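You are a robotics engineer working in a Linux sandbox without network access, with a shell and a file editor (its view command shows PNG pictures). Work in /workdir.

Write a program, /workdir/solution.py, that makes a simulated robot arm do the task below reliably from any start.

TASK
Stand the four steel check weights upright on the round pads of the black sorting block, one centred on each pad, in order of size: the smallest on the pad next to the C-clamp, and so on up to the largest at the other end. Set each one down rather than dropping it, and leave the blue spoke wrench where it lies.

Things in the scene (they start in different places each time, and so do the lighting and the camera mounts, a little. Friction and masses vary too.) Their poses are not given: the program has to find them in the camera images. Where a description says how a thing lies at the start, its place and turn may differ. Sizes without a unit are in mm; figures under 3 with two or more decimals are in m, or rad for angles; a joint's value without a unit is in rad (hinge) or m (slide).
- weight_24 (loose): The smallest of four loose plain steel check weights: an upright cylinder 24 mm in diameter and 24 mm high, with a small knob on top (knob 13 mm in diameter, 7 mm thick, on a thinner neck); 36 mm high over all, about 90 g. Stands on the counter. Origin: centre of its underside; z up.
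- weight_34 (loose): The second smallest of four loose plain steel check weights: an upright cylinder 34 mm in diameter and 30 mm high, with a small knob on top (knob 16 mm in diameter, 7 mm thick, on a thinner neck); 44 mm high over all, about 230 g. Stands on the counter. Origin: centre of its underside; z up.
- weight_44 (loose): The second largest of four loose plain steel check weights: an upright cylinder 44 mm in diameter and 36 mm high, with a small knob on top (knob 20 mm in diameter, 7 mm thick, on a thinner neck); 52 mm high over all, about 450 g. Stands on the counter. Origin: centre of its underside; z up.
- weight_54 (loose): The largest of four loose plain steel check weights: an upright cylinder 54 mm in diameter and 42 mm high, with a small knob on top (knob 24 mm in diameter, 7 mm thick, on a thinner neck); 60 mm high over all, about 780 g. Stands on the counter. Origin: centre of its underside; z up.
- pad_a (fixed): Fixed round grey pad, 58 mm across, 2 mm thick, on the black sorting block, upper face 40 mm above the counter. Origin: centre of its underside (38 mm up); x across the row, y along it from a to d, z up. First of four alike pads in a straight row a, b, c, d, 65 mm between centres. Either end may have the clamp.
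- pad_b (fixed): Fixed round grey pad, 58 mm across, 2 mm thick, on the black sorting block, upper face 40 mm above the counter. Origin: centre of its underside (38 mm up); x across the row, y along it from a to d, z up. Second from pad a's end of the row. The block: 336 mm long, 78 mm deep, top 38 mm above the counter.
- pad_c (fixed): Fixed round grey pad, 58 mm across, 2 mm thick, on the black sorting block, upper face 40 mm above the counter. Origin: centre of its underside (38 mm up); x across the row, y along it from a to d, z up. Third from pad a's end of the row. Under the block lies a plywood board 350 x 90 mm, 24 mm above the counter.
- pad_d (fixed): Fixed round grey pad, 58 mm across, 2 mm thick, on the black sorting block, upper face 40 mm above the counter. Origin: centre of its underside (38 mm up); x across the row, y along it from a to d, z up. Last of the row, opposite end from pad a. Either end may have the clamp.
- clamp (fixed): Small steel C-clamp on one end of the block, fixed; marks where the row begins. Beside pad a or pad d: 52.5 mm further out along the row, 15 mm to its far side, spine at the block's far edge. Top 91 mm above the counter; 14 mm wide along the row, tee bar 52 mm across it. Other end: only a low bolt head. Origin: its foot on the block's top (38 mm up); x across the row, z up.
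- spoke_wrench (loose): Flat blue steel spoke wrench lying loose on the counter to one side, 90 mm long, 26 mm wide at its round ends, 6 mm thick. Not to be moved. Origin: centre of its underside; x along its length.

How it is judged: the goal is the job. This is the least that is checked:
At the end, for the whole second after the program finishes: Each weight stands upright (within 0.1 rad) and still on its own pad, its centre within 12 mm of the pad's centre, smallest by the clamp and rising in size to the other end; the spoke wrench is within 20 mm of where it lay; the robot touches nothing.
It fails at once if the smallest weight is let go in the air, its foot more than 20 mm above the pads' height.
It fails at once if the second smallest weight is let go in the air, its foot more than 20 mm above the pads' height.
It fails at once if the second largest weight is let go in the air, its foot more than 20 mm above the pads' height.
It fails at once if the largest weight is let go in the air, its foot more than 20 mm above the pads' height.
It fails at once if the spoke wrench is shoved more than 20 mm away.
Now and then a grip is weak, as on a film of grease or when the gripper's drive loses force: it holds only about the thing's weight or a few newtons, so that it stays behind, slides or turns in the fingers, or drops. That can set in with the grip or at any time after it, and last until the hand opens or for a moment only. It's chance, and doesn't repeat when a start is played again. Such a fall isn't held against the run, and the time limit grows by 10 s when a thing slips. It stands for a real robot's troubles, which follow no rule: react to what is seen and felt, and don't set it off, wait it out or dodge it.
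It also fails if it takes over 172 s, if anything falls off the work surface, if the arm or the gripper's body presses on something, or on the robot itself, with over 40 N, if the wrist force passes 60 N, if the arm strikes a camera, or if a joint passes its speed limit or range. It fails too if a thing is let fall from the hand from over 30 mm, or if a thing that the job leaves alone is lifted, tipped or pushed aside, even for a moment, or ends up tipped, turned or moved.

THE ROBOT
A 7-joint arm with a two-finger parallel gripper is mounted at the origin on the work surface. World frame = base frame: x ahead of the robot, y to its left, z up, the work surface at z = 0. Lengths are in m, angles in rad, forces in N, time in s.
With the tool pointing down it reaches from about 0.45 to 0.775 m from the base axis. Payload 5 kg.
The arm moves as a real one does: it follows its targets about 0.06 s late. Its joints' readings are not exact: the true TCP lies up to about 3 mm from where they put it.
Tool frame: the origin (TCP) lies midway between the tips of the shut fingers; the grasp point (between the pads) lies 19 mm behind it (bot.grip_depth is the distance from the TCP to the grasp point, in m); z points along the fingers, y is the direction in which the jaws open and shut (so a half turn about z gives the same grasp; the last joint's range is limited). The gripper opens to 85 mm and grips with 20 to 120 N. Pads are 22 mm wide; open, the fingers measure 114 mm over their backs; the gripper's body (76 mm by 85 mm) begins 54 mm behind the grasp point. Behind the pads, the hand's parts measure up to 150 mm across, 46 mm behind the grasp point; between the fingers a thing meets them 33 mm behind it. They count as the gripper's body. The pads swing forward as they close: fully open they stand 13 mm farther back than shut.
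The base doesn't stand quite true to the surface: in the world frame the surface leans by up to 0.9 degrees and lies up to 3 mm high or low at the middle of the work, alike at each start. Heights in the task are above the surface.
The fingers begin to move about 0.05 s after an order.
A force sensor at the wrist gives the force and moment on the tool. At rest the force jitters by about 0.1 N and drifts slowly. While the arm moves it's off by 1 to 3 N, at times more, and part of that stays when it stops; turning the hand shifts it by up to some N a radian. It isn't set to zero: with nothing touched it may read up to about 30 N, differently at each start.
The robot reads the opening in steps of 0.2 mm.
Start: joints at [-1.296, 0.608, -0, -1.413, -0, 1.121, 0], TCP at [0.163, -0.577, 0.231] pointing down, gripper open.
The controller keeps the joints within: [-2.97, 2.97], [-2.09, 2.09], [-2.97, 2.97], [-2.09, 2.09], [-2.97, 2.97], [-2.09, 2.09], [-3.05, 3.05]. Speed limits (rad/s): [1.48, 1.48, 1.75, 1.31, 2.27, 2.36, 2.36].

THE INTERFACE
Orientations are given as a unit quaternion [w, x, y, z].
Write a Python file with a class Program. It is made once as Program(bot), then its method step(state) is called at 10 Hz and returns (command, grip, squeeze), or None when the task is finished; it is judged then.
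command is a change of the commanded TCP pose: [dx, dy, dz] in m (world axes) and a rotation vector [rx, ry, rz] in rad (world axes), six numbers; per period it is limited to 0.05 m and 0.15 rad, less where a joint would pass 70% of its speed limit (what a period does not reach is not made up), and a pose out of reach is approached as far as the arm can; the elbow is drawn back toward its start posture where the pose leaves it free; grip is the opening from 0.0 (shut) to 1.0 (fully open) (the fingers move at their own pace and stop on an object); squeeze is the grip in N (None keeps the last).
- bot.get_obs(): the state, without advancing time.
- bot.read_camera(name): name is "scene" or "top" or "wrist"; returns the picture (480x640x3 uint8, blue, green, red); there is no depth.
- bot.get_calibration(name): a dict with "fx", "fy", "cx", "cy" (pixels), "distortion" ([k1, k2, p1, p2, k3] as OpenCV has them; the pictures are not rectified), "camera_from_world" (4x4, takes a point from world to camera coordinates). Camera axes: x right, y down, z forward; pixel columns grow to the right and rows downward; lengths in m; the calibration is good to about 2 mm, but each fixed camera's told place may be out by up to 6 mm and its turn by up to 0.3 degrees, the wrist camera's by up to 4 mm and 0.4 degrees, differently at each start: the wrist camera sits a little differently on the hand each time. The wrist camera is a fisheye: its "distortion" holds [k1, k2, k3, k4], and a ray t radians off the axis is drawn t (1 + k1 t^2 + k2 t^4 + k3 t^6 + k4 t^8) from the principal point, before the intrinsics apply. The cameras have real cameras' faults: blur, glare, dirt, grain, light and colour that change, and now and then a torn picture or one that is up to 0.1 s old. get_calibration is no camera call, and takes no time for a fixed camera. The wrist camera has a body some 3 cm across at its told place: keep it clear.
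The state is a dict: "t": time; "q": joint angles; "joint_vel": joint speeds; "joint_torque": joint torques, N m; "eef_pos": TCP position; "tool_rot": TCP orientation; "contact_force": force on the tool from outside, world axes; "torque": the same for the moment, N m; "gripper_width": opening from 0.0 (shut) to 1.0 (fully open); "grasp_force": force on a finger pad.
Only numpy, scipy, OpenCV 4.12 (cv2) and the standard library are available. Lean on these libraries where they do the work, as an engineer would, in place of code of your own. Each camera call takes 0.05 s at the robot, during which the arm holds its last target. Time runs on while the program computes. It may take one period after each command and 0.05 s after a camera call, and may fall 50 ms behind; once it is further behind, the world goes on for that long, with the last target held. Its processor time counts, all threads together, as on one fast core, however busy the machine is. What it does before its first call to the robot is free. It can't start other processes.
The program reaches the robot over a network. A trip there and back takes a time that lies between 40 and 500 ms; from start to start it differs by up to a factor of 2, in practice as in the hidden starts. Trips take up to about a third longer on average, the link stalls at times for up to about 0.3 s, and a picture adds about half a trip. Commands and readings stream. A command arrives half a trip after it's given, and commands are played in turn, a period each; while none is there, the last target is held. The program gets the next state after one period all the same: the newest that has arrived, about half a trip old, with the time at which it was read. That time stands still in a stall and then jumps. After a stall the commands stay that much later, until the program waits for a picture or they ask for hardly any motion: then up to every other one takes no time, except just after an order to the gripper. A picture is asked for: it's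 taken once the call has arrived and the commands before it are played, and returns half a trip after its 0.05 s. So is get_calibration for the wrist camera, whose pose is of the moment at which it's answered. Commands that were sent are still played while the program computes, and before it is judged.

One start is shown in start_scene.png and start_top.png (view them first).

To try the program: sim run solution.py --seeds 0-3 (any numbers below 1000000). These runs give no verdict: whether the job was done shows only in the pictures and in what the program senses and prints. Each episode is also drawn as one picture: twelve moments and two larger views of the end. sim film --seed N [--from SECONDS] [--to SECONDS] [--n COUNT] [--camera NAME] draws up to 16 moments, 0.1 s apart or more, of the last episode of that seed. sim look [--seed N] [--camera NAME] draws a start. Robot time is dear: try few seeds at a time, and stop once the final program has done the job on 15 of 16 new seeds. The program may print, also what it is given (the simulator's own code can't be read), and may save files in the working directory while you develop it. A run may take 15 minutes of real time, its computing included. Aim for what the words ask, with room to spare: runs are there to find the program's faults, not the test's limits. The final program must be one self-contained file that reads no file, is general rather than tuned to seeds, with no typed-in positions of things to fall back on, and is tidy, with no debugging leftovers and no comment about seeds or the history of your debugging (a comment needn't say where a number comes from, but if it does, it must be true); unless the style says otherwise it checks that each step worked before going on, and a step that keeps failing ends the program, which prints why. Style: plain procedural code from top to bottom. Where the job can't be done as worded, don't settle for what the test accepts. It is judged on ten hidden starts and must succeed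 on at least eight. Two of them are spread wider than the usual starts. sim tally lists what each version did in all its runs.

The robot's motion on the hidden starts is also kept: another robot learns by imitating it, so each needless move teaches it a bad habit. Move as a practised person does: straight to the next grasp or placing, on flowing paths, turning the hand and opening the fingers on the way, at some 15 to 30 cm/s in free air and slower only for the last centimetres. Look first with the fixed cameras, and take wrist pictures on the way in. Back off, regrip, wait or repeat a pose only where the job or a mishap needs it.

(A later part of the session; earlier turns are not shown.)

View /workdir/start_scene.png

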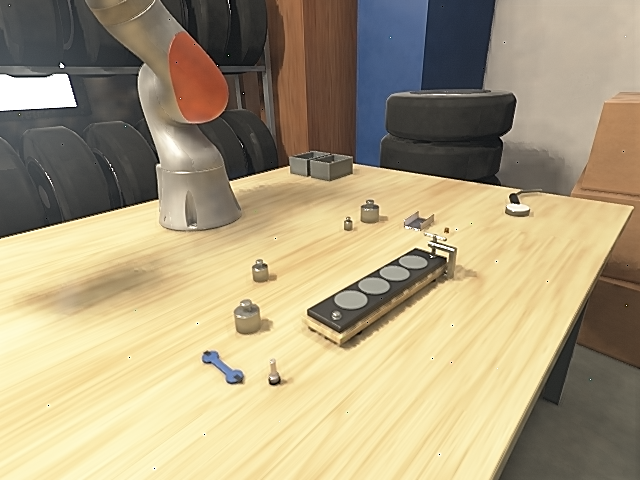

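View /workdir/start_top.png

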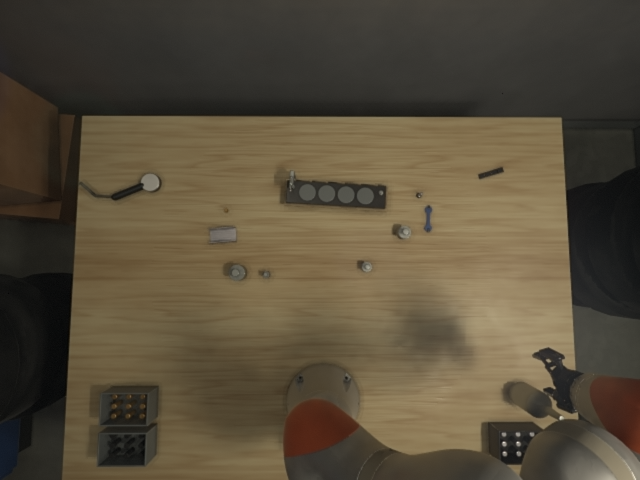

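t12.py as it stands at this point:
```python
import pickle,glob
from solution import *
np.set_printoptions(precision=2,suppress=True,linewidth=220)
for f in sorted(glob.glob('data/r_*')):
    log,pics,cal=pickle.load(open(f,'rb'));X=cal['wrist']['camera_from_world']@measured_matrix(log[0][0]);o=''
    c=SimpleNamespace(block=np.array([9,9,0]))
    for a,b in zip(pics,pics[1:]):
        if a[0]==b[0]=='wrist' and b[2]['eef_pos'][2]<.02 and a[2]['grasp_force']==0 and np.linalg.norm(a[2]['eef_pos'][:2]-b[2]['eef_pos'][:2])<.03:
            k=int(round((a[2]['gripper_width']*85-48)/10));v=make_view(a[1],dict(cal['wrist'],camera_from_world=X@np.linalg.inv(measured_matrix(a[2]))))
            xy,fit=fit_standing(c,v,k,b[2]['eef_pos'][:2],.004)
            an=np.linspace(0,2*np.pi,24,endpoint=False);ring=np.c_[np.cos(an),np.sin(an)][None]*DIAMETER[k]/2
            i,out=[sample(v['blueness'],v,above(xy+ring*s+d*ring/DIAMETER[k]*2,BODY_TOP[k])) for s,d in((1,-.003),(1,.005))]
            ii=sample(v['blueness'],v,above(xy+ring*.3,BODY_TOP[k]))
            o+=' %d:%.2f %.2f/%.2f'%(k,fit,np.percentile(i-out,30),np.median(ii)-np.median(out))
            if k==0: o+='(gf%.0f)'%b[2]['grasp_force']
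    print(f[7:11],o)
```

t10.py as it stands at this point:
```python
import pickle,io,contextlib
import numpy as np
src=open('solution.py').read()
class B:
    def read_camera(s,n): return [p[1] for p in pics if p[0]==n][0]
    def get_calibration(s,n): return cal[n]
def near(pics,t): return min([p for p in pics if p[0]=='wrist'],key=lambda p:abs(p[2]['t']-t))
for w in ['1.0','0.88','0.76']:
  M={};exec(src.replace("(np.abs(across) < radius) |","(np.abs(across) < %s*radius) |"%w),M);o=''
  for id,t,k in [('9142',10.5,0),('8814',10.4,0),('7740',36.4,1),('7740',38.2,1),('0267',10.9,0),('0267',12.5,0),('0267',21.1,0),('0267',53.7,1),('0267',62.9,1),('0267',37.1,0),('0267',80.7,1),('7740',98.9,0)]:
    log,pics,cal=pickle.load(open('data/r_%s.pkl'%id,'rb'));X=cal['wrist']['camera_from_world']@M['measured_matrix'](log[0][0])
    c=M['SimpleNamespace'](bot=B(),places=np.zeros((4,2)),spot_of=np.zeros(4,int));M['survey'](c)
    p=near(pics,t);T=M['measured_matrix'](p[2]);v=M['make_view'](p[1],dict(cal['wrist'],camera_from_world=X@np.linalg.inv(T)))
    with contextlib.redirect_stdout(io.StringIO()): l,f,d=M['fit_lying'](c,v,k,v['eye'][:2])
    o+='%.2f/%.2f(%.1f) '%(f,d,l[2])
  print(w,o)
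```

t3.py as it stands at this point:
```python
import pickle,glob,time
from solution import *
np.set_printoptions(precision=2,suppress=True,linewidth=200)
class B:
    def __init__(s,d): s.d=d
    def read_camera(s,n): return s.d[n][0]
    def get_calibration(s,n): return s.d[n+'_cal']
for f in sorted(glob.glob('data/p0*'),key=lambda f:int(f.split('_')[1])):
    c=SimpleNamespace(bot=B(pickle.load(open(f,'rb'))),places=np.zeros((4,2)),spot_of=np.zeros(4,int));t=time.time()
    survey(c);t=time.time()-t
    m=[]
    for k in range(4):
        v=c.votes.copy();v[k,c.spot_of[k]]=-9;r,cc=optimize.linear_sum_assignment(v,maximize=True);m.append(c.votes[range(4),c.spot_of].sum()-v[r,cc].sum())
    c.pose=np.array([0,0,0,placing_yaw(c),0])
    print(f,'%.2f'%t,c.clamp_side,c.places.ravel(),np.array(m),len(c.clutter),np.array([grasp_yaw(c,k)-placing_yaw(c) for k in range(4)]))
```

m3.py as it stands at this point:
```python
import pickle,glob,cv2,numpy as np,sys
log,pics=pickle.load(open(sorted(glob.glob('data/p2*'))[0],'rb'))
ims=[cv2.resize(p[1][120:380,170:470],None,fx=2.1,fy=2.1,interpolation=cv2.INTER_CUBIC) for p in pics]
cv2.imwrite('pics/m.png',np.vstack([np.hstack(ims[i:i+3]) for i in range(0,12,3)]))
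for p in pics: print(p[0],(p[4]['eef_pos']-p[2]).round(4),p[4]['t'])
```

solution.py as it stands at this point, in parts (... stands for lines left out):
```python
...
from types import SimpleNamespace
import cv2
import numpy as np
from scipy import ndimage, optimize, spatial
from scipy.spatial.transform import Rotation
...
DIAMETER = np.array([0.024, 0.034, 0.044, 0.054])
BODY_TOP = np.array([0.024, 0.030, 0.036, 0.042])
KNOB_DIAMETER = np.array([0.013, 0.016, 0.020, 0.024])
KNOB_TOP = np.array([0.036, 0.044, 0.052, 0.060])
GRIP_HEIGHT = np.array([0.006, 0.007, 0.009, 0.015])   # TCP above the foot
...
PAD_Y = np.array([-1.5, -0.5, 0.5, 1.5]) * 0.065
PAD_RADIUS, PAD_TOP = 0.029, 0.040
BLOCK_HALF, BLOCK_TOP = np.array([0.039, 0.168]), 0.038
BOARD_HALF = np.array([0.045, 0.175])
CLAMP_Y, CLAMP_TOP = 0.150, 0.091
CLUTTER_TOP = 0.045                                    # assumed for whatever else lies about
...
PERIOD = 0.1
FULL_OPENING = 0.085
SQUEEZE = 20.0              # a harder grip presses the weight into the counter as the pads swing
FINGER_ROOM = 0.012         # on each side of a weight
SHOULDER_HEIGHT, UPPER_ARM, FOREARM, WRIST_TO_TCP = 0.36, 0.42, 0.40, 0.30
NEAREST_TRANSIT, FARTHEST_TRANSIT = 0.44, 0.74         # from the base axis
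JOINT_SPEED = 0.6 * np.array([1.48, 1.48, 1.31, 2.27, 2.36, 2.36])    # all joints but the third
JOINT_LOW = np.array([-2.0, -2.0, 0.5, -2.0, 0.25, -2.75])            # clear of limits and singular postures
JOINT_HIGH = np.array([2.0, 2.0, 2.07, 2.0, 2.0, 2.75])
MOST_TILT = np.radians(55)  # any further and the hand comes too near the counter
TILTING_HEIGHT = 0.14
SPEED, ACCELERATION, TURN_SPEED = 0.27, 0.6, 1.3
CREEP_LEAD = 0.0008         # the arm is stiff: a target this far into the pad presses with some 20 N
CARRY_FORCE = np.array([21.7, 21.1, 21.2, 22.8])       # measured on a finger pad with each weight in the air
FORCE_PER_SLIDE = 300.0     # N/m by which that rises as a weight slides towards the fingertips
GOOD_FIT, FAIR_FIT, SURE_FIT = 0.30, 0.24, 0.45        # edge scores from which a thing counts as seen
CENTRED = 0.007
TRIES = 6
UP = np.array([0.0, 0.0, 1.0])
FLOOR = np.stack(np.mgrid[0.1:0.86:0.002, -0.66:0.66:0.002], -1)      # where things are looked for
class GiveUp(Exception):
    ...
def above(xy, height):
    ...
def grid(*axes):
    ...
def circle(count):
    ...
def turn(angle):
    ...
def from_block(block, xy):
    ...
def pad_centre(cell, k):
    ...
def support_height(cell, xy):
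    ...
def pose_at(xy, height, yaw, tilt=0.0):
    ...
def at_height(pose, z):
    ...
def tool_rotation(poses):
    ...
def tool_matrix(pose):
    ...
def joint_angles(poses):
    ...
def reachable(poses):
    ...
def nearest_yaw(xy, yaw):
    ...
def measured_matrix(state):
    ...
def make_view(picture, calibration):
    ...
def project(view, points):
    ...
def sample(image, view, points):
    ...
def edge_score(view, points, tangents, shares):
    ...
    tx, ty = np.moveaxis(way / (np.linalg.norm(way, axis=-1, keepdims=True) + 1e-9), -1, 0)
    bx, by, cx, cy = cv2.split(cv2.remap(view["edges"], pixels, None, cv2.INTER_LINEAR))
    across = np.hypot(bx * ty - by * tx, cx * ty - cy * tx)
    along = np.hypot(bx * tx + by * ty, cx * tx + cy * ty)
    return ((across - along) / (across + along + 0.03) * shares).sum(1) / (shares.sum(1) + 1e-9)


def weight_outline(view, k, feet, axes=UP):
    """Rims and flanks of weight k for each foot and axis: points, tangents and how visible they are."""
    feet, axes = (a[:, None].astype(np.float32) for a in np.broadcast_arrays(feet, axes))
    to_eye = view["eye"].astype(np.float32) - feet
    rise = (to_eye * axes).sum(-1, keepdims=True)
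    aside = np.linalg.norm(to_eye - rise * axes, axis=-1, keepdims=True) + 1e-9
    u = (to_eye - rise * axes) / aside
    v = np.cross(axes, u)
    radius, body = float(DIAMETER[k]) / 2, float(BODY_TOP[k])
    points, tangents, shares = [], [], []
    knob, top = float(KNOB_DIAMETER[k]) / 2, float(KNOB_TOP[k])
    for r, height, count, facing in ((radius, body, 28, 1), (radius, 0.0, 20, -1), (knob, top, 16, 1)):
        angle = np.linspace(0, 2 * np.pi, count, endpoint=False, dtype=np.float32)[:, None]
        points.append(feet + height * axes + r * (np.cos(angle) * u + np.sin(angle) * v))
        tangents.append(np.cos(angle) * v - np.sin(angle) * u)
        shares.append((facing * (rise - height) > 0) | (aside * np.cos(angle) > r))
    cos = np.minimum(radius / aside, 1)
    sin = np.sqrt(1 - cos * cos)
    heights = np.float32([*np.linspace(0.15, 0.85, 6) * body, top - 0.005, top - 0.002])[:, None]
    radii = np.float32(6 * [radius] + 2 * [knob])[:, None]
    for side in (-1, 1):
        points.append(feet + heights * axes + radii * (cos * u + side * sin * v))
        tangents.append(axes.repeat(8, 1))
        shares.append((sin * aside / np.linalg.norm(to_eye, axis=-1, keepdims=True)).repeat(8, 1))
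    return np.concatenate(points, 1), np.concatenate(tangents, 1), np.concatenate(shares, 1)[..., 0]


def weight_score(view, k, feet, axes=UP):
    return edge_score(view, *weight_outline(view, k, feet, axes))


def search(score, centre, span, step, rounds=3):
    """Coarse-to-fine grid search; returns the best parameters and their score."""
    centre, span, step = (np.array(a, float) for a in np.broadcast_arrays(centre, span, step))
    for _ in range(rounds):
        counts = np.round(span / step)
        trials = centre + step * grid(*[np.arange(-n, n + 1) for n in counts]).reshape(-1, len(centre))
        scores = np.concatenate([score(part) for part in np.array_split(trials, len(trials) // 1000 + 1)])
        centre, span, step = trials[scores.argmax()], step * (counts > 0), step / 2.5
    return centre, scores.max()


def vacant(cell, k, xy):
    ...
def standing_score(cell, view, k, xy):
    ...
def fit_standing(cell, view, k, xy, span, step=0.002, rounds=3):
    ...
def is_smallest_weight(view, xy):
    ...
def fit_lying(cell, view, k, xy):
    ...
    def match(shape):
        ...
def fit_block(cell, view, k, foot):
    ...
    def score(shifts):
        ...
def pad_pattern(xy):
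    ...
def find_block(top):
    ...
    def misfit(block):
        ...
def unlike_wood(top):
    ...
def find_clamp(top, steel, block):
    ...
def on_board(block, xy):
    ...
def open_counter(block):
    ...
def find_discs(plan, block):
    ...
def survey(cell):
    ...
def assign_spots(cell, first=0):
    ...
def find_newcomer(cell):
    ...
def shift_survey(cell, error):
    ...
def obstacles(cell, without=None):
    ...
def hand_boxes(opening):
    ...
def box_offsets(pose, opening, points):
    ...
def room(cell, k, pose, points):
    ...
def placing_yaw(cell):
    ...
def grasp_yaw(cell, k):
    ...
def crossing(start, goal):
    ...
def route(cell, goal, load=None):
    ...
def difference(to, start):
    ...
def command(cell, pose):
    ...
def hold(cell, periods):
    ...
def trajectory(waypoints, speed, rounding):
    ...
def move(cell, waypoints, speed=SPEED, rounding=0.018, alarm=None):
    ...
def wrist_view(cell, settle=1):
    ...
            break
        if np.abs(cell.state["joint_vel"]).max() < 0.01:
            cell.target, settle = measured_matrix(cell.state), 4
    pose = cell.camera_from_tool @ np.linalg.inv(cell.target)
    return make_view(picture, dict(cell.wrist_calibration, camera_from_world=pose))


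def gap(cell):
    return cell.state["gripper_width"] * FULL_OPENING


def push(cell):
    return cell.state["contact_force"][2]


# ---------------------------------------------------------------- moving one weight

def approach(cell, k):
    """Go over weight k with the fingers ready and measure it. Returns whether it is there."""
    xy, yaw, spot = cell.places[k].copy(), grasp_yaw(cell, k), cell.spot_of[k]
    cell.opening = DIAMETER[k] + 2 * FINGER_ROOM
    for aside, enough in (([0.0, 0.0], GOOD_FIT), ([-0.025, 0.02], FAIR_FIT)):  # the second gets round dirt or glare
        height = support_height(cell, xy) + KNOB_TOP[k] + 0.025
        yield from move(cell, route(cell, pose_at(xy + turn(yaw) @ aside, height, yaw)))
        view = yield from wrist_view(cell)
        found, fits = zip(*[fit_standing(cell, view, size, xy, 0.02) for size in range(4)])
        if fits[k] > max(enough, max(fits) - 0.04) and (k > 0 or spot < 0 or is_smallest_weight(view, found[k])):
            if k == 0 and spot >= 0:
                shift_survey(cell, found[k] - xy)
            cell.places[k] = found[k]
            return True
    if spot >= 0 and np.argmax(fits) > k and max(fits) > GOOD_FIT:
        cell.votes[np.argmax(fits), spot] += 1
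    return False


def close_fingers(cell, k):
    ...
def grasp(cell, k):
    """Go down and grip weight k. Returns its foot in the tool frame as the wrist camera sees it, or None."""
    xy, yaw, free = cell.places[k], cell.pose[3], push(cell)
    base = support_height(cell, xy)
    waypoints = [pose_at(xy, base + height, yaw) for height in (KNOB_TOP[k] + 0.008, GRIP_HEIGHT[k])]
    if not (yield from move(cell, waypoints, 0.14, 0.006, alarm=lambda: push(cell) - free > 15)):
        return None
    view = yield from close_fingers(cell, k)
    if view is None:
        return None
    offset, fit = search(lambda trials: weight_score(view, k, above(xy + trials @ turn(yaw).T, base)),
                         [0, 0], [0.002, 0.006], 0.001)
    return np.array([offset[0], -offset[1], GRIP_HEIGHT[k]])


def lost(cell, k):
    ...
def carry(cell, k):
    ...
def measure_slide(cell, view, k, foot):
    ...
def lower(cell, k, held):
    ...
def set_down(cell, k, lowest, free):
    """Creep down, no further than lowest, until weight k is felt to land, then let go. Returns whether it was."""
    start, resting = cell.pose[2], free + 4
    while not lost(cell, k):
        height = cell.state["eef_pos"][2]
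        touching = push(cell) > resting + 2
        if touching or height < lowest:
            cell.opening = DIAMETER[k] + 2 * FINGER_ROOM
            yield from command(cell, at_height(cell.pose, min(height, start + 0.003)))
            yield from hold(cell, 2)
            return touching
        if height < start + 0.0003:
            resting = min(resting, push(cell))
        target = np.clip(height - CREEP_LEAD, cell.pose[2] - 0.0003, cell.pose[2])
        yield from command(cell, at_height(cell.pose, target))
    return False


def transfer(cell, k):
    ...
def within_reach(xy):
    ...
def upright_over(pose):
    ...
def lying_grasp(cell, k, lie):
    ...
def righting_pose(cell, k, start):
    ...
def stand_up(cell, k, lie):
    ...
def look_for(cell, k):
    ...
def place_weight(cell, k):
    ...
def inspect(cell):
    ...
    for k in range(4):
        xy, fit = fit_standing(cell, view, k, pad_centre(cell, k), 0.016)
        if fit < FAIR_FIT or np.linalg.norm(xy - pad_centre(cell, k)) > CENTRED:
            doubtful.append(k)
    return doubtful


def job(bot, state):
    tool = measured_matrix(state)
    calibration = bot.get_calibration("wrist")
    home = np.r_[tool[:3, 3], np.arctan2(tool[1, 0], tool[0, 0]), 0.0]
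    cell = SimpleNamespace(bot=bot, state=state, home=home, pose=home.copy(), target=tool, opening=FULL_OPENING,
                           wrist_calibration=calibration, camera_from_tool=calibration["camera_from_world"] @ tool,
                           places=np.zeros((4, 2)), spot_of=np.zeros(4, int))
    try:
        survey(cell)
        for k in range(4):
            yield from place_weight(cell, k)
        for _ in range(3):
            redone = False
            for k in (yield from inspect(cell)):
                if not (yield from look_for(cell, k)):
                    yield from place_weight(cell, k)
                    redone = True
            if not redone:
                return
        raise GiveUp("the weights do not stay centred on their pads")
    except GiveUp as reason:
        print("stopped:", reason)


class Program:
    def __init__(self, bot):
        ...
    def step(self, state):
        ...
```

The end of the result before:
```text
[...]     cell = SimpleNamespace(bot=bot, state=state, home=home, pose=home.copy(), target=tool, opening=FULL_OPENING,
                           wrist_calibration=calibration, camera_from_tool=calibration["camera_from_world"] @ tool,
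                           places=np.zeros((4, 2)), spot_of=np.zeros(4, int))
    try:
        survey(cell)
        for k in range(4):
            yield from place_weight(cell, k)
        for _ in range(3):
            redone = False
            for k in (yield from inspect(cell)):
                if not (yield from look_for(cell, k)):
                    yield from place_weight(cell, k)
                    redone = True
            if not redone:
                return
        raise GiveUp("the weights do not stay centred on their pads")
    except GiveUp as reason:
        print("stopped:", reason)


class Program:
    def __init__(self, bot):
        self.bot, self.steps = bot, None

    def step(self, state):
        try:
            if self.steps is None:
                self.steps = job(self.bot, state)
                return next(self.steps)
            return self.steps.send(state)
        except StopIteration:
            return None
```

```bash
cd /workdir; python3 - <<'E'
s=open('solution_dev.py').read()
def rep(a,b,n=1):
    global s
    assert s.count(a)==n,(s.count(a),a); s=s.replace(a,b)
def section(a,b,new):
    global s
    i=s.index(a);j=s.index(b,i); s=s[:i]+new+s[j:]
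section('def weight_outline','def search','''def weight_score(view, k, feet):
    """Edge score of the visible rims and flanks of weight k, standing with its foot at each of feet."""
    feet, up = feet[:, None].astype(np.float32), UP.astype(np.float32)
    to_eye = view["eye"].astype(np.float32) - feet
    aside = np.linalg.norm(to_eye[..., :2], axis=-1, keepdims=True) + 1e-9
    u = to_eye * (1 - up) / aside
    v = np.cross(up, u)
    radius, body, knob, top = np.float32([DIAMETER[k] / 2, BODY_TOP[k], KNOB_DIAMETER[k] / 2, KNOB_TOP[k]])
    points, tangents, shares = [], [], []
    for r, height, count in ((radius, body, 28), (radius, 0, 20), (knob, top, 16)):
        cos, sin = np.split(circle(count).astype(np.float32), 2, axis=1)
        points.append(feet + height * up + r * (cos * u + sin * v))
        tangents.append(cos * v - sin * u)
        shares.append((height > 0) | (aside * cos > r))
    cos = np.minimum(radius / aside, 1)
    sin = np.sqrt(1 - cos * cos)
    heights = np.float32([*np.linspace(0.15, 0.85, 6) * body, top - 0.005, top - 0.002])[:, None]
    radii = np.float32(6 * [radius] + 2 * [knob])[:, None]
    for side in (-1, 1):
        points.append(feet + heights * up + radii * (cos * u + side * sin * v))
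        tangents.append(np.broadcast_to(up, points[-1].shape))
        shares.append((sin * aside / np.linalg.norm(to_eye, axis=-1, keepdims=True)).repeat(len(heights), 1))
    return edge_score(view, np.hstack(points), np.hstack(tangents), np.hstack(shares)[..., 0])


''')
rep('''    offset, fit = search(lambda trials: weight_score(view, k, above(xy + trials @ turn(yaw).T, base)),
                         [0, 0], [0.002, 0.006], 0.001)
    print("grasp", k, "%.2f" % fit,''','''    offset, _ = search(lambda trials: weight_score(view, k, above(xy + trials @ turn(yaw).T, base)),
                       [0, 0], [0.002, 0.006], 0.001)
    print("grasp", k, "%.2f" % _,''')
rep('''    start, resting = cell.pose[2], free + 4
    while not lost(cell, k):
        height = cell.state["eef_pos"][2]
        touching = push(cell) > resting + 2
''','''    start, readings = cell.pose[2], []
    for _ in range(300):
        if lost(cell, k):
            return False
        height = cell.state["eef_pos"][2]
        if height < start + 0.0003:                     # until then the arm's motion disturbs the sensor
            readings.append(push(cell))
        touching = push(cell) > (min(np.median(readings), free + 4) + 2 if readings else free + 12)
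''')
rep('''        if height < start + 0.0003:
            resting = min(resting, push(cell))
''','')
rep('''        yield from command(cell, at_height(cell.pose, target))
    return False
''','''        yield from command(cell, at_height(cell.pose, target))
    raise GiveUp(f"the arm does not bring weight {k} down")
''')
rep('''    """Go over weight k with the fingers ready''','''    """Go over weight k with the fingers ready''')
rep('''def gap(cell):
''','''def gap(cell):
    """The opening between the fingers, in m."""
''')
rep('''def push(cell):
''','''def push(cell):
    """The upward force on the hand, from an unknown zero."""
''')
rep('''def job(bot, state):
''','''def job(bot, state):
    """The whole task. `cell` holds the robot's state, its commanded pose and what is known of the scene."""
''')
open('solution_dev.py','w').write(s)
E
grep -v '# DEV' solution_dev.py > solution.py; python3 t12.py | head -3; sed -n '/^def find_block/,/^def wrist_view/p' solution.py; sim run solution.py --seeds 200-207
```

```text
0098  0:0.50 0.23/0.29(gf22) 1:0.44 0.18/0.23 2:0.45 0.20/0.26 3:0.46 0.19/0.26
0267  0:0.43 0.16/0.21(gf22) 0:0.46 0.21/0.27(gf22) 1:0.47 0.17/0.23 1:0.47 0.19/0.22 2:0.61 0.22/0.30 2:0.62 0.21/0.33 3:0.60 0.24/0.32 3:0.60 0.23/0.29
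0780  0:0.47 0.32/0.40(gf22) 1:0.48 0.24/0.32 2:0.52 0.28/0.34 3:0.49 0.26/0.39
def find_block(top):
    """Pose [x, y, angle] of the row of four pale pads on black, and its correlation with the picture."""
    step, half = 0.005, 36
    floor = grid(np.arange(0.25, 1.0, step), np.arange(-0.62, 0.62, step))
    plan = sample(cv2.GaussianBlur(top["bright"], (0, 0), 0.8), top, above(floor, PAD_TOP))
    plan -= cv2.GaussianBlur(plan, (0, 0), 5)
    plan /= np.sqrt(cv2.GaussianBlur(plan * plan, (0, 0), 5) + 0.02 ** 2)
    window = grid(*[np.arange(-half, half + 1) * step] * 2)
    found = []
    for angle in np.radians(np.arange(-90, 90, 5)):
        local = window @ turn(angle)
        inside, pattern = (np.abs(local) < BLOCK_HALF).all(-1), pad_pattern(local)
        template = ((pattern - pattern[inside].mean()) * inside).astype(np.float32)
        _, best, _, (j, i) = cv2.minMaxLoc(cv2.matchTemplate(plan, template, cv2.TM_CCORR))
        found.append((best, *floor[i + half, j + half], angle))
    start = np.array(max(found)[1:])
    local = grid(np.arange(-14, 15), np.arange(-56, 57)) * 0.0025
    pattern = pad_pattern(local).ravel()

    def misfit(block):
        seen = sample(top["bright"], top, above(from_block(block, local), PAD_TOP))
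        return -np.corrcoef(seen.ravel(), pattern)[0, 1]

    simplex = start + np.vstack([np.zeros(3), np.diag([0.003, 0.003, 0.03])])
    result = optimize.minimize(misfit, start, method="Nelder-Mead", options=dict(initial_simplex=simplex, xatol=2e-4))
    return result.x, -result.fun


def unlike_wood(top):
    """Blueness in excess of the surrounding counter's."""
    coarse = np.clip(top["blueness"] * 150 + 160, 0, 255).astype(np.uint8)
    return top["blueness"] - (cv2.medianBlur(coarse, 61).astype(np.float32) - 159.5) / 150


def find_clamp(top, steel, block):
    """The end (+1 or -1 along the block's y) where the spine juts out over the far edge, and by what margin."""
    ends = [grid(np.linspace(0.044, 0.058, 6), side * CLAMP_Y + np.linspace(-0.004, 0.004, 5)) for side in (1, -1)]
    plus, minus = (sample(steel, top, above(from_block(block, end), 0.07)).mean() for end in ends)
    return (1 if plus > minus else -1), abs(plus - minus)


def on_board(block, xy):
    return (np.abs((xy - block[:2]) @ turn(block[2])) < BOARD_HALF).all(-1)


def open_counter(block):
    """The part of FLOOR that is about within reach and not under the block."""
    reach = np.linalg.norm(FLOOR, axis=-1)
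    return (reach > 0.36) & (reach < 0.8) & ~on_board(block, FLOOR)


def find_discs(plan, block):
    """Round steel spots within reach: places, and for each size their correlation and contrast."""
    match, contrast = [], []
    for diameter in DIAMETER:
        half = round((diameter / 2 + 0.011) / 0.002)
        radius = np.linalg.norm(grid(*[np.arange(-half, half + 1) * 0.002] * 2), axis=-1)
        disc = (1 / (1 + np.exp((radius - diameter / 2) / 0.002))).astype(np.float32)
        padded = np.pad(plan, half)
        match.append(cv2.matchTemplate(padded, disc, cv2.TM_CCOEFF_NORMED))
        contrast.append(cv2.matchTemplate(padded, disc, cv2.TM_CCOEFF) / (disc.var() * disc.size))
    match, contrast = np.array(match), np.array(contrast)
    best = np.where(contrast > 0.06, match, 0).max(0)
    i, j = np.nonzero((best == ndimage.maximum_filter(best, 21)) & (best > 0.65) & open_counter(block))
    order = np.argsort(-best[i, j])[:7]
    i, j = i[order], j[order]
    return FLOOR[i, j], match[:, i, j], contrast[:, i, j]


def survey(cell):
    """Find the block, the clamp's end, the spots that may be weights and the clutter to keep clear of."""
    bot = cell.bot
    for _ in range(TRIES):
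        top = make_view(bot.read_camera("top"), bot.get_calibration("top"))
        steel = unlike_wood(top)
        cell.block, fit = find_block(top)
        cell.clamp_side, margin = find_clamp(top, steel, cell.block)
        cell.plan = sample(steel, top, above(FLOOR, 0.028))
        cell.spots, match, contrast = find_discs(cell.plan, cell.block)
        if fit > 0.6 and margin > 0.04 and len(cell.spots) >= 4:
            break
    else:
        raise GiveUp("the top camera does not show the block, its clamp and four weights")
    scene = make_view(bot.read_camera("scene"), bot.get_calibration("scene"))
    side_fit = [[fit_standing(cell, scene, k, xy, 0.021, 0.003, 2)[1] for xy in cell.spots] for k in range(4)]
    usual = np.median(contrast[match.argmax(0), np.arange(len(cell.spots))][:4])
    cell.votes = 2 * match + 2 * np.array(side_fit) - 0.4 * np.abs(np.log(np.maximum(contrast, 0.01) / usual))
    assign_spots(cell)
    solid = ndimage.binary_opening(np.abs(cell.plan) > 0.4 * usual, iterations=2) & ~on_board(cell.block, FLOOR)
    clutter = FLOOR[::2, ::2][solid[::2, ::2]]
    apart = np.linalg.norm(clutter[:, None] - cell.places, axis=-1) - DIAMETER / 2
    cell.clutter = clutter[apart.min(1) > 0.008]


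def assign_spots(cell, first=0):
    """Share the spots out among the weights from number first on. A weight's spot is -1 once it has been held."""
    _, chosen = optimize.linear_sum_assignment(cell.votes[first:], maximize=True)
    cell.spot_of[first:], cell.places[first:] = chosen, cell.spots[chosen]


def find_newcomer(cell):
    """Where the top camera now shows steel on the counter that was not there at first, or None."""
    top = make_view(cell.bot.read_camera("top"), cell.bot.get_calibration("top"))
    gain = sample(unlike_wood(top), top, above(FLOOR, 0.028)) - cv2.dilate(cell.plan, np.ones((3, 3)))
    gain = cv2.GaussianBlur(gain * open_counter(cell.block), (0, 0), 4)
    return FLOOR.reshape(-1, 2)[gain.argmax()].copy() if gain.max() > 0.04 else None


def shift_survey(cell, error):
    """Take the top camera's error, as the wrist camera found it, out of all that it saw."""
    for xy in (cell.block[:2], cell.spots, cell.places, cell.clutter):
        xy += error


# ---------------------------------------------------------------- clearance

def obstacles(cell, without=None):
    """Points [x, y, height] on everything but weight number `without`."""
    board = grid(np.linspace(-1, 1, 10), np.linspace(-1, 1, 36)).reshape(-1, 2) * BOARD_HALF
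    clamp = grid(np.linspace(-0.015, 0.065, 9), cell.clamp_side * CLAMP_Y + np.array([-0.008, 0.008])).reshape(-1, 2)
    parts = [(cell.clutter, CLUTTER_TOP), (from_block(cell.block, board), PAD_TOP),
             (from_block(cell.block, clamp), CLAMP_TOP)]
    ring = circle(16) / 2
    for k, xy in enumerate(cell.places):
        if k != without:
            base = support_height(cell, xy)
            parts.append((xy + DIAMETER[k] * ring, base + BODY_TOP[k]))
            parts.append((xy + KNOB_DIAMETER[k] * ring, base + KNOB_TOP[k]))
    return np.vstack([np.c_[xy, np.full(len(xy), height)] for xy, height in parts])


def hand_boxes(opening):
    """Fingertips, finger links, body and camera: half size across and along the jaws, and way behind the TCP."""
    return np.array([(0.012, opening / 2 + 0.015, 0.0), (0.020, opening / 2 + 0.032, 0.035),
                     (0.043, 0.075, 0.060), (0.090, 0.025, 0.120)])


def box_offsets(pose, opening, points):
    """How far outside each of the hand's boxes each point lies, along the tool's axes."""
    local = (points - pose[:3]) @ tool_rotation(pose).as_matrix()
    local[:, :2] = np.abs(local[:, :2])
    return np.maximum(local - (hand_boxes(opening) * [1, 1, -1])[:, None], 0)


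def room(cell, k, pose, points):
    """Distance from the hand, opened for weight k, to the points that stand higher than the surface below it."""
    points = points[points[:, 2] > support_height(cell, pose[:2]) + 0.003]
    return np.linalg.norm(box_offsets(pose, DIAMETER[k] + 2 * FINGER_ROOM, points), axis=-1).min()


def placing_yaw(cell):
    """Jaws across the row, wrist camera towards the clamp."""
    return nearest_yaw(cell.block, cell.block[2] + cell.clamp_side * np.pi / 2)


def grasp_yaw(cell, k):
    """The yaw that leaves the hand room round weight k and needs the least turning."""
    xy, points = cell.places[k], obstacles(cell, k)
    height = support_height(cell, xy) + GRIP_HEIGHT[k]
    options = []
    for yaw in placing_yaw(cell) + np.radians(np.arange(-180, 181, 6)):
        if abs(yaw - np.arctan2(xy[1], xy[0])) < JOINT_HIGH[-1]:
            turning = abs(yaw - cell.pose[3]) + 1.2 * abs(yaw - placing_yaw(cell))
            clearance = min(room(cell, k, pose_at(xy, height, yaw), points), 0.016)
            options.append((turning + 0.07 / (clearance + 0.001), yaw))
    return min(options)[1]


def crossing(start, goal):
    """Poses along the straight line from start to goal, bowed outward where it comes too near the base."""
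    poses = np.linspace(start, goal, 41)
    radius = np.linalg.norm(poses[:, :2], axis=1)
    arc = np.linspace(radius[0], radius[-1], len(poses))
    bow = ((np.minimum(arc, NEAREST_TRANSIT) - radius) / (arc - radius + 1e-6)).max()
    poses[:, :2] *= (1 + np.clip(bow, 0, 1) * (arc / radius - 1))[:, None]
    return poses


def route(cell, goal, load=None):
    """Poses to goal on the lowest arch that clears everything, even if weight `load` slips down to its knob."""
    poses, points = crossing(cell.pose, goal), obstacles(cell, load)
    opening = cell.opening if load is None else DIAMETER[load]
    needed = np.zeros(len(poses))
    for i, pose in enumerate(poses):
        below = np.linalg.norm(box_offsets(pose, opening, points)[..., :2], axis=-1) < 0.014
        heights = list((below * points[:, 2]).max(1) - hand_boxes(opening)[:, 2] + 0.022)
        if load is not None:
            near = np.linalg.norm(points[:, :2] - pose[:2], axis=1) < DIAMETER[load] / 2 + 0.014
            heights.append(points[near, 2].max(initial=0.0) + KNOB_TOP[load] + 0.010)
        needed[i] = max(heights)
    needed = ndimage.maximum_filter1d(needed, 3)
    needed[[0, -1]] = np.maximum(needed[[0, -1]], [cell.pose[2], goal[2]])
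    index = np.arange(len(poses))
    corners = np.sort(spatial.ConvexHull(np.c_[np.r_[index, 0, index[-1]], np.r_[needed, -1, -1]]).vertices)[:-2]
    poses[:, 2] = np.interp(index, corners, needed[corners])
    return np.vstack([poses, goal])


# ---------------------------------------------------------------- motion

def difference(to, start):
    """Shift and rotation vector from one tool matrix to another."""
    return np.r_[to[:3, 3] - start[:3, 3], Rotation.from_matrix(to[:3, :3] @ start[:3, :3].T).as_rotvec()]


def command(cell, pose):
    """Send one period's command and take the state that comes back."""
    change = difference(tool_matrix(pose), cell.target)
    cell.pose, cell.target = np.array(pose), tool_matrix(pose)
    cell.state = yield change, min(cell.opening / FULL_OPENING, 1.0), SQUEEZE


def hold(cell, periods):
    for _ in range(periods):
        yield from command(cell, cell.pose)


def trajectory(waypoints, speed, rounding):
    """One pose per period through the waypoints, with rounded corners and within the joints' speeds."""
    metric, step = np.array([1, 1, 1, 0.1, 0.25]), 0.001
    way = np.r_[0, np.cumsum(np.linalg.norm(np.diff(waypoints, axis=0) * metric, axis=1))]
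    stations = np.linspace(0, way[-1], int(way[-1] / step) + 3)
    path = np.stack([np.interp(stations, way, column) for column in waypoints.T], 1)
    pad = round(4 * rounding / step)
    path = np.pad(path, ((pad, pad), (0, 0)), "reflect", reflect_type="odd")
    path = ndimage.gaussian_filter1d(path, rounding / step, axis=0)[pad:-pad]
    legs = np.diff(path, axis=0) * metric
    length = np.linalg.norm(legs, axis=1) + 1e-9
    bend = np.linalg.norm(np.gradient(legs / length[:, None], axis=0), axis=1) / length
    joint_time = (np.abs(np.diff(np.unwrap(joint_angles(path), axis=0), axis=0)) / JOINT_SPEED).max(1)
    turn_time = np.linalg.norm(np.diff(path[:, 3:], axis=0), axis=1) / TURN_SPEED
    limit = length / np.max([length / speed, joint_time, turn_time, length * np.sqrt(bend / (2 * ACCELERATION))], 0)
    squared, gain = np.r_[0, limit[1:], 0] ** 2, 2 * ACCELERATION * np.r_[0, np.cumsum(length)]
    squared = np.minimum.accumulate(squared - gain) + gain
    squared = np.minimum.accumulate((squared + gain)[::-1])[::-1] - gain
    pace = np.sqrt(np.maximum(squared, 1e-10))
    times = np.r_[0, np.cumsum(2 * length / (pace[1:] + pace[:-1]))]
    ticks = np.linspace(0, times[-1], int(times[-1] / PERIOD) + 2)
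    poses = np.stack([np.interp(ticks, times, column) for column in path.T], 1)
    return (np.vstack([poses[1:], poses[-1]]) + poses) / 2


def move(cell, waypoints, speed=SPEED, rounding=0.018, alarm=None):
    """Follow the waypoints. If alarm() turns true on the way, brake and return False."""
    for pose in trajectory(np.vstack([cell.pose, waypoints]), speed, rounding):
        stride = pose - cell.pose
        yield from command(cell, pose)
        if alarm is not None and alarm():
            yield from command(cell, cell.pose + stride * [0.5, 0.5, 0.5 * (stride[2] > 0), 0.5, 0.5])
            return False
    return True


def wrist_view(cell, settle=1):
seed 200: ran (46.67 s, 0.33 s of it while the program computed)
  peaks (forces smoothed over 0.04 s; joint_speed as a share of its limit): {'wrist_N': 21.21, 'joint_speed': 0.58}
seed 201: ran (42.88 s, 0.35 s of it while the program computed)
  peaks (forces smoothed over 0.04 s; joint_speed as a share of its limit): {'wrist_N': 18.89, 'joint_speed': 0.57}
seed 202: ran (44.42 s, 0.36 s of it while the program computed)
  peaks (forces smoothed over 0.04 s; joint_speed as a share of its limit): {'wrist_N': 20.79, 'joint_speed': 0.55}
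seed 203: ran (43.19 s, 0.35 s of it while the program computed)
  peaks (forces smoothed over 0.04 s; joint_speed as a share of its limit): {'wrist_N': 27.28, 'joint_speed': 0.58}
seed 204: ran (45.54 s, 0.29 s of it while the program computed)
  peaks (forces smoothed over 0.04 s; joint_speed as a share of its limit): {'wrist_N': 41.46, 'joint_speed': 0.58}
seed 205: ran (46.23 s, 0.32 s of it while the program computed)
  peaks (forces smoothed over 0.04 s; joint_speed as a share of its limit): {'wrist_N': 18.3, 'joint_speed': 0.57}
seed 206: ran (51.03 s, 0.28 s of it while the program computed)
  peaks (forces smoothed over 0.04 s; joint_speed as a share of its limit): {'wrist_N': 25.26, 'joint_speed': 0.42}
seed 207: ran (43.44 s, 0.23 s of it while the program computed)
  peaks (forces smoothed over 0.04 s; joint_speed as a share of its limit): {'wrist_N': 19.99, 'joint_speed': 0.55}
seed 200 drawn, picture: /workdir/pics/film_59_200.png
seed 201 drawn, picture: /workdir/pics/film_59_201.png
seed 202 drawn, picture: /workdir/pics/film_59_202.png
seed 203 drawn, picture: /workdir/pics/film_59_203.png
seed 204 drawn, picture: /workdir/pics/film_59_204.png
seed 205 drawn, picture: /workdir/pics/film_59_205.png
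seed 206 drawn, picture: /workdir/pics/film_59_206.png
seed 207 drawn, picture: /workdir/pics/film_59_207.png
8 run
```

```bash
cd /workdir; sim run solution.py --seeds 208-215 | grep -v drawn; cat > ends.py <<'E'
import cv2,glob,numpy as np,sys
ims=[]
for s in range(int(sys.argv[1]),int(sys.argv[2])+1):
    im=cv2.imread(sorted(glob.glob(f'pics/film_*_{s}.png'))[-1])
    a=cv2.resize(im[705:945,245:355],None,fx=2.1,fy=2.1,interpolation=cv2.INTER_CUBIC);cv2.putText(a,str(s),(3,20),0,.7,(0,0,255),2)
    b=cv2.resize(im[520:660,950:1130],(a.shape[1],180),interpolation=cv2.INTER_CUBIC)
    ims.append(np.vstack([a,b]))
cv2.imwrite('pics/m.png',np.vstack([np.hstack(ims[i:i+8]) for i in range(0,len(ims),8)]))
E
python3 ends.py 200 215
```

View /workdir/pics/m.png

```text
seed 208: ran (42.83 s, 0.31 s of it while the program computed)
  peaks (forces smoothed over 0.04 s; joint_speed as a share of its limit): {'wrist_N': 17.8, 'joint_speed': 0.56}
seed 209: ran (43.33 s, 0.36 s of it while the program computed)
  peaks (forces smoothed over 0.04 s; joint_speed as a share of its limit): {'wrist_N': 21.43, 'joint_speed': 0.58}
seed 210: ran (45.44 s, 0.35 s of it while the program computed)
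  peaks (forces smoothed over 0.04 s; joint_speed as a share of its limit): {'wrist_N': 22.12, 'joint_speed': 0.58}
seed 211: ran (47.83 s, 0.3 s of it while the program computed)
  peaks (forces smoothed over 0.04 s; joint_speed as a share of its limit): {'wrist_N': 18.73, 'joint_speed': 0.6}
seed 212: ran (46.66 s, 0.31 s of it while the program computed)
  peaks (forces smoothed over 0.04 s; joint_speed as a share of its limit): {'wrist_N': 18.58, 'joint_speed': 0.58}
seed 213: ran (43.43 s, 0.33 s of it while the program computed)
  peaks (forces smoothed over 0.04 s; joint_speed as a share of its limit): {'wrist_N': 21.27, 'joint_speed': 0.59}
seed 214: ran (48.93 s, 0.37 s of it while the program computed)
  peaks (forces smoothed over 0.04 s; joint_speed as a share of its limit): {'wrist_N': 24.23, 'joint_speed': 0.59}
seed 215: ran (45.83 s, 0.2 s of it while the program computed)
  peaks (forces smoothed over 0.04 s; joint_speed as a share of its limit): {'wrist_N': 21.8, 'joint_speed': 0.59}
8 run
```

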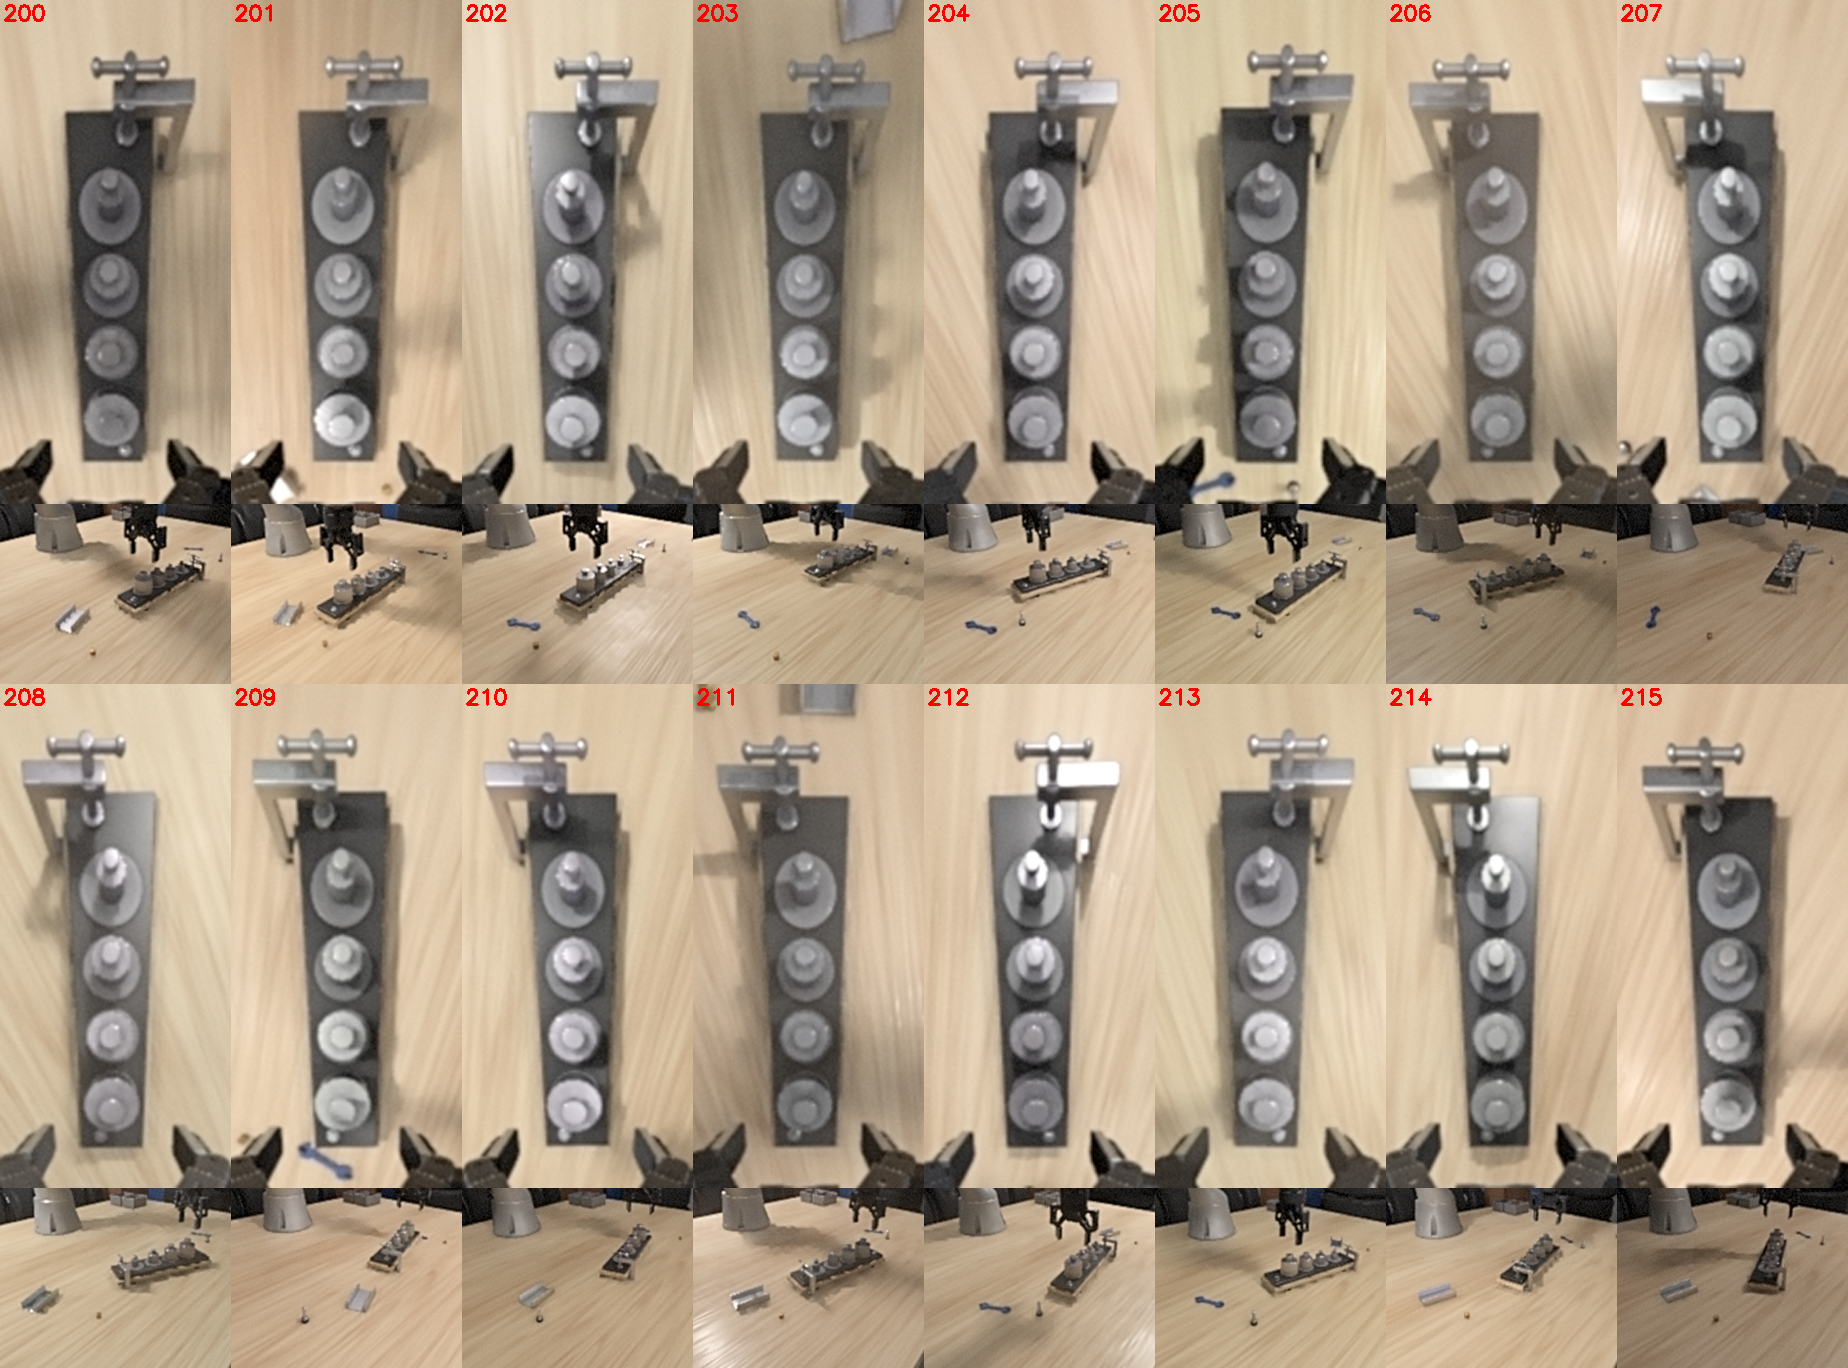

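```bash
cd /workdir; cat > df.py <<'E'
import cv2,glob,numpy as np
ims=[]
for s in range(200,216):
    im=cv2.imread(sorted(glob.glob(f'pics/film_*_{s}.png'))[-1])
    a,b=[cv2.cvtColor(x,cv2.COLOR_BGR2GRAY) for x in (im[0:225,0:300],im[450:675,900:1200])]
    ims.append(cv2.resize(np.dstack([a,a,b])[80:200,40:260],None,fx=2.2,fy=2.2,interpolation=cv2.INTER_CUBIC))
cv2.imwrite('pics/m.png',np.vstack([np.hstack(ims[i:i+4]) for i in range(0,16,4)]))
E
python3 df.py; python3 t10.py | head -1; sim tally solution.py; grep -nE "DEV|seed|open\(" solution.py; awk 'length>120' solution.py; wc -l solution.py
```

View /workdir/pics/m.png

```text
version 1, probe0.py: 12 runs, on seeds 0-11; peak wrist force 0 N, highest fall 0 mm, largest shift of a thing to be left alone 0 mm
version 2, probe1.py: 1 runs, on seeds 7; peak wrist force 61 N, highest fall 0 mm, largest shift of a thing to be left alone 0 mm
version 3, probe2.py: 1 runs, on seeds 7; peak wrist force 29 N, highest fall 0 mm, largest shift of a thing to be left alone 0 mm
version 4, probe3.py: 1 runs, on seeds 10; peak wrist force 50 N, highest fall 0 mm, largest shift of a thing to be left alone 0 mm
version 5, dev.py: 12 runs, on seeds 0-11; peak wrist force 25 N, highest fall 0 mm, largest shift of a thing to be left alone 0 mm
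version 6, devd.py: 4 runs, on seeds 20-23; peak wrist force 58 N, highest fall 59 mm, largest shift of a thing to be left alone 0 mm
version 7, devd.py: 4 runs, on seeds 20-23; peak wrist force 22 N, highest fall 44 mm, largest shift of a thing to be left alone 0 mm
version 8, devd.py: 4 runs, on seeds 20-21,24-25; peak wrist force 64 N, highest fall 61 mm, largest shift of a thing to be left alone 0 mm
version 9, devs.py: 3 runs, on seeds 24,26-27; peak wrist force 22 N, highest fall 0 mm, largest shift of a thing to be left alone 0 mm
version 10, dev.py: 8 runs, on seeds 100-107; peak wrist force 23 N, highest fall 0 mm, largest shift of a thing to be left alone 16 mm
version 11, devw.py: 1 runs, on seeds 103; peak wrist force 25 N, highest fall 0 mm, largest shift of a thing to be left alone 0 mm
version 12, solution.py as it stands: 16 runs, on seeds 200-215; peak wrist force 42 N, highest fall 0 mm, largest shift of a thing to be left alone 0 mm
891 solution.py
Traceback (most recent call last):
  File "/workdir/t10.py", line 15, in <module>
    o+='%.2f/%.2f(%.1f) '%(f,d,l[2])
                               ~^^^
IndexError: invalid index to scalar variable.
```

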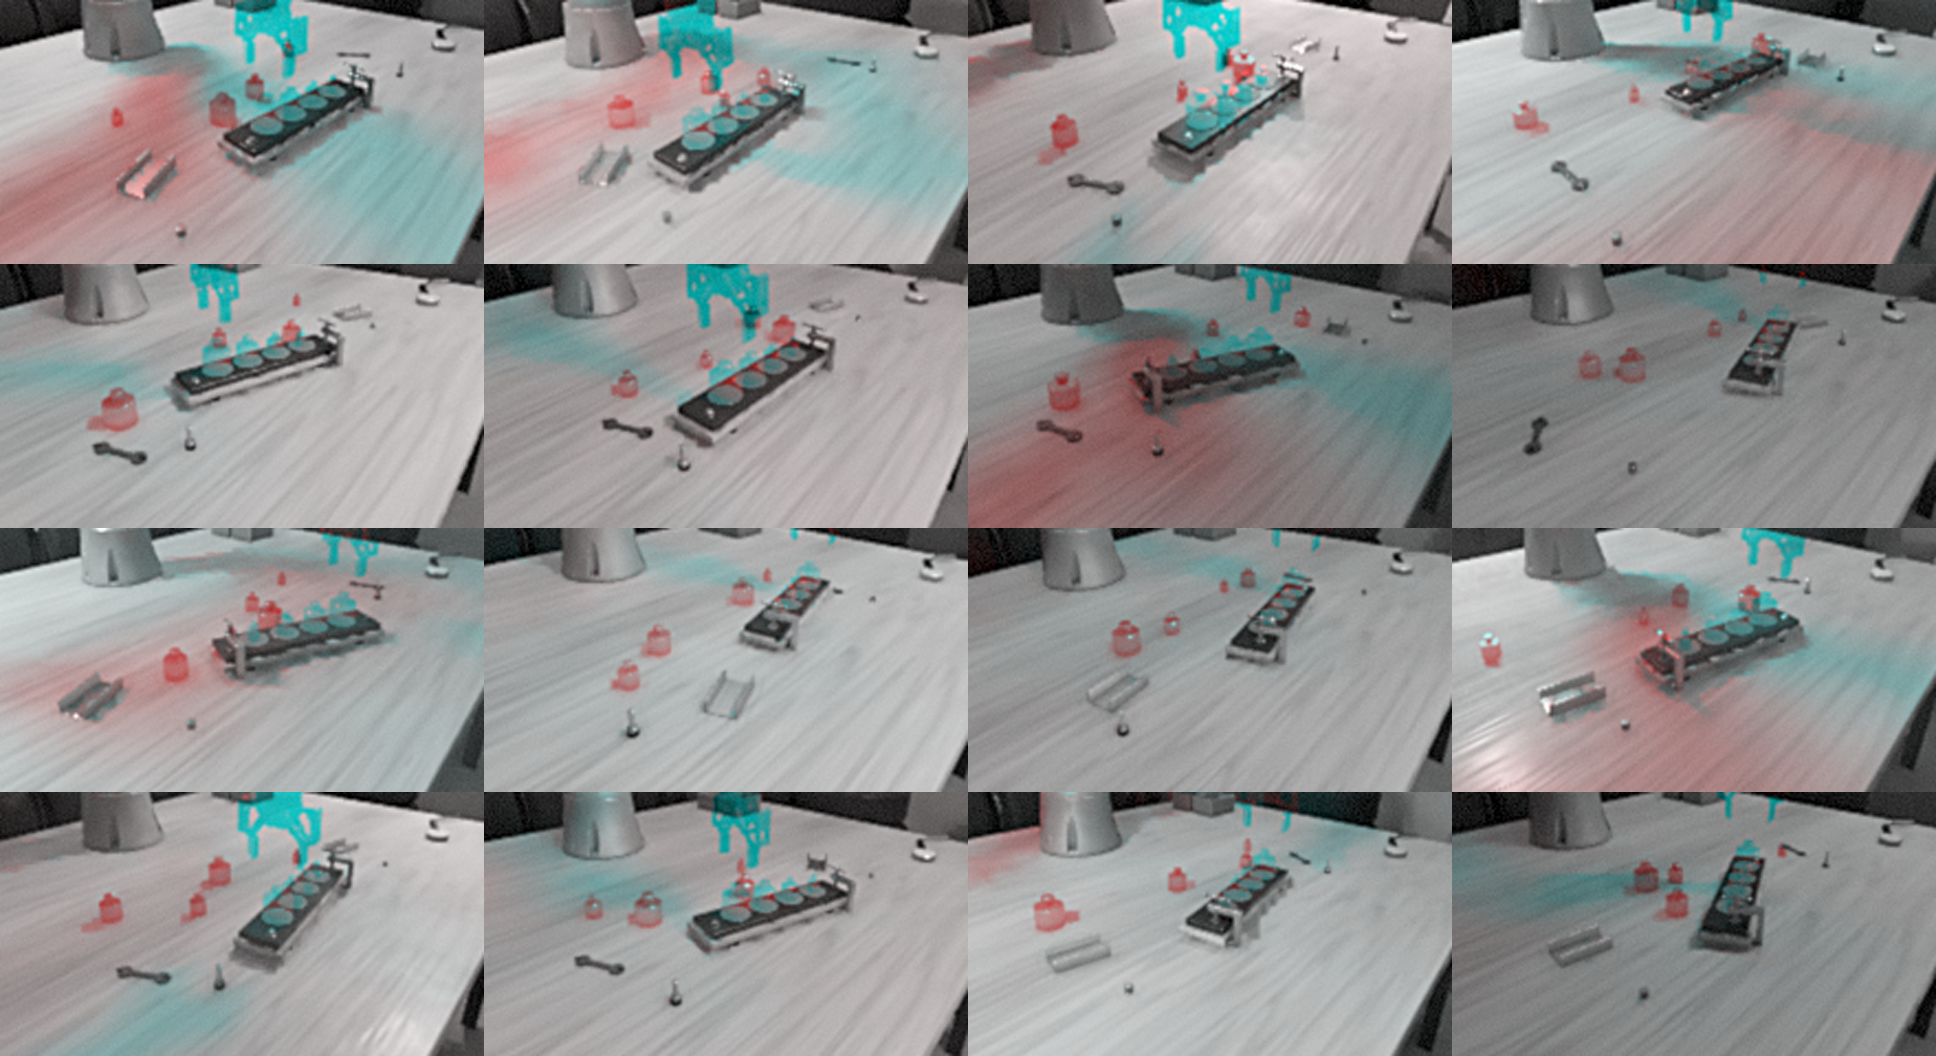

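```bash
cd /workdir; sed -i "s/l,f,d=M/l=M/; s/o+=.*/o+=' '+('none' if l is None else str(l.round(2)))/; s/for w in .*/for w in ['1.0']:/; s/\[('9142',10.5,0).*\]:/[('9142',10.5,0),('9142',56.8,1),('9142',31.9,0),('9128',14.4,0),('9128',52.7,1),('9128',70.6,1)]:/" t10.py; python3 t10.py; python3 t3.py | cut -c1-90 | tail -3
```

```text
1.0  [0.43 0.2  3.14] [0.4  0.05 1.75] none [ 0.61 -0.02  5.76] [ 0.54 -0.21  5.06] none
data/p0_9_3487.pkl 0.99 -1 [ 0.46 -0.17  0.48 -0.02  0.46  0.27  0.51  0.05] [0.5  0.7  0.
data/p0_10_3490.pkl 0.84 -1 [ 0.49 -0.05  0.35  0.25  0.33 -0.37  0.43  0.07] [0.75 0.75 0
data/p0_11_3493.pkl 1.00 -1 [ 0.51  0.03  0.49 -0.34  0.45 -0.01  0.35  0.34] [0.59 0.91 0
```

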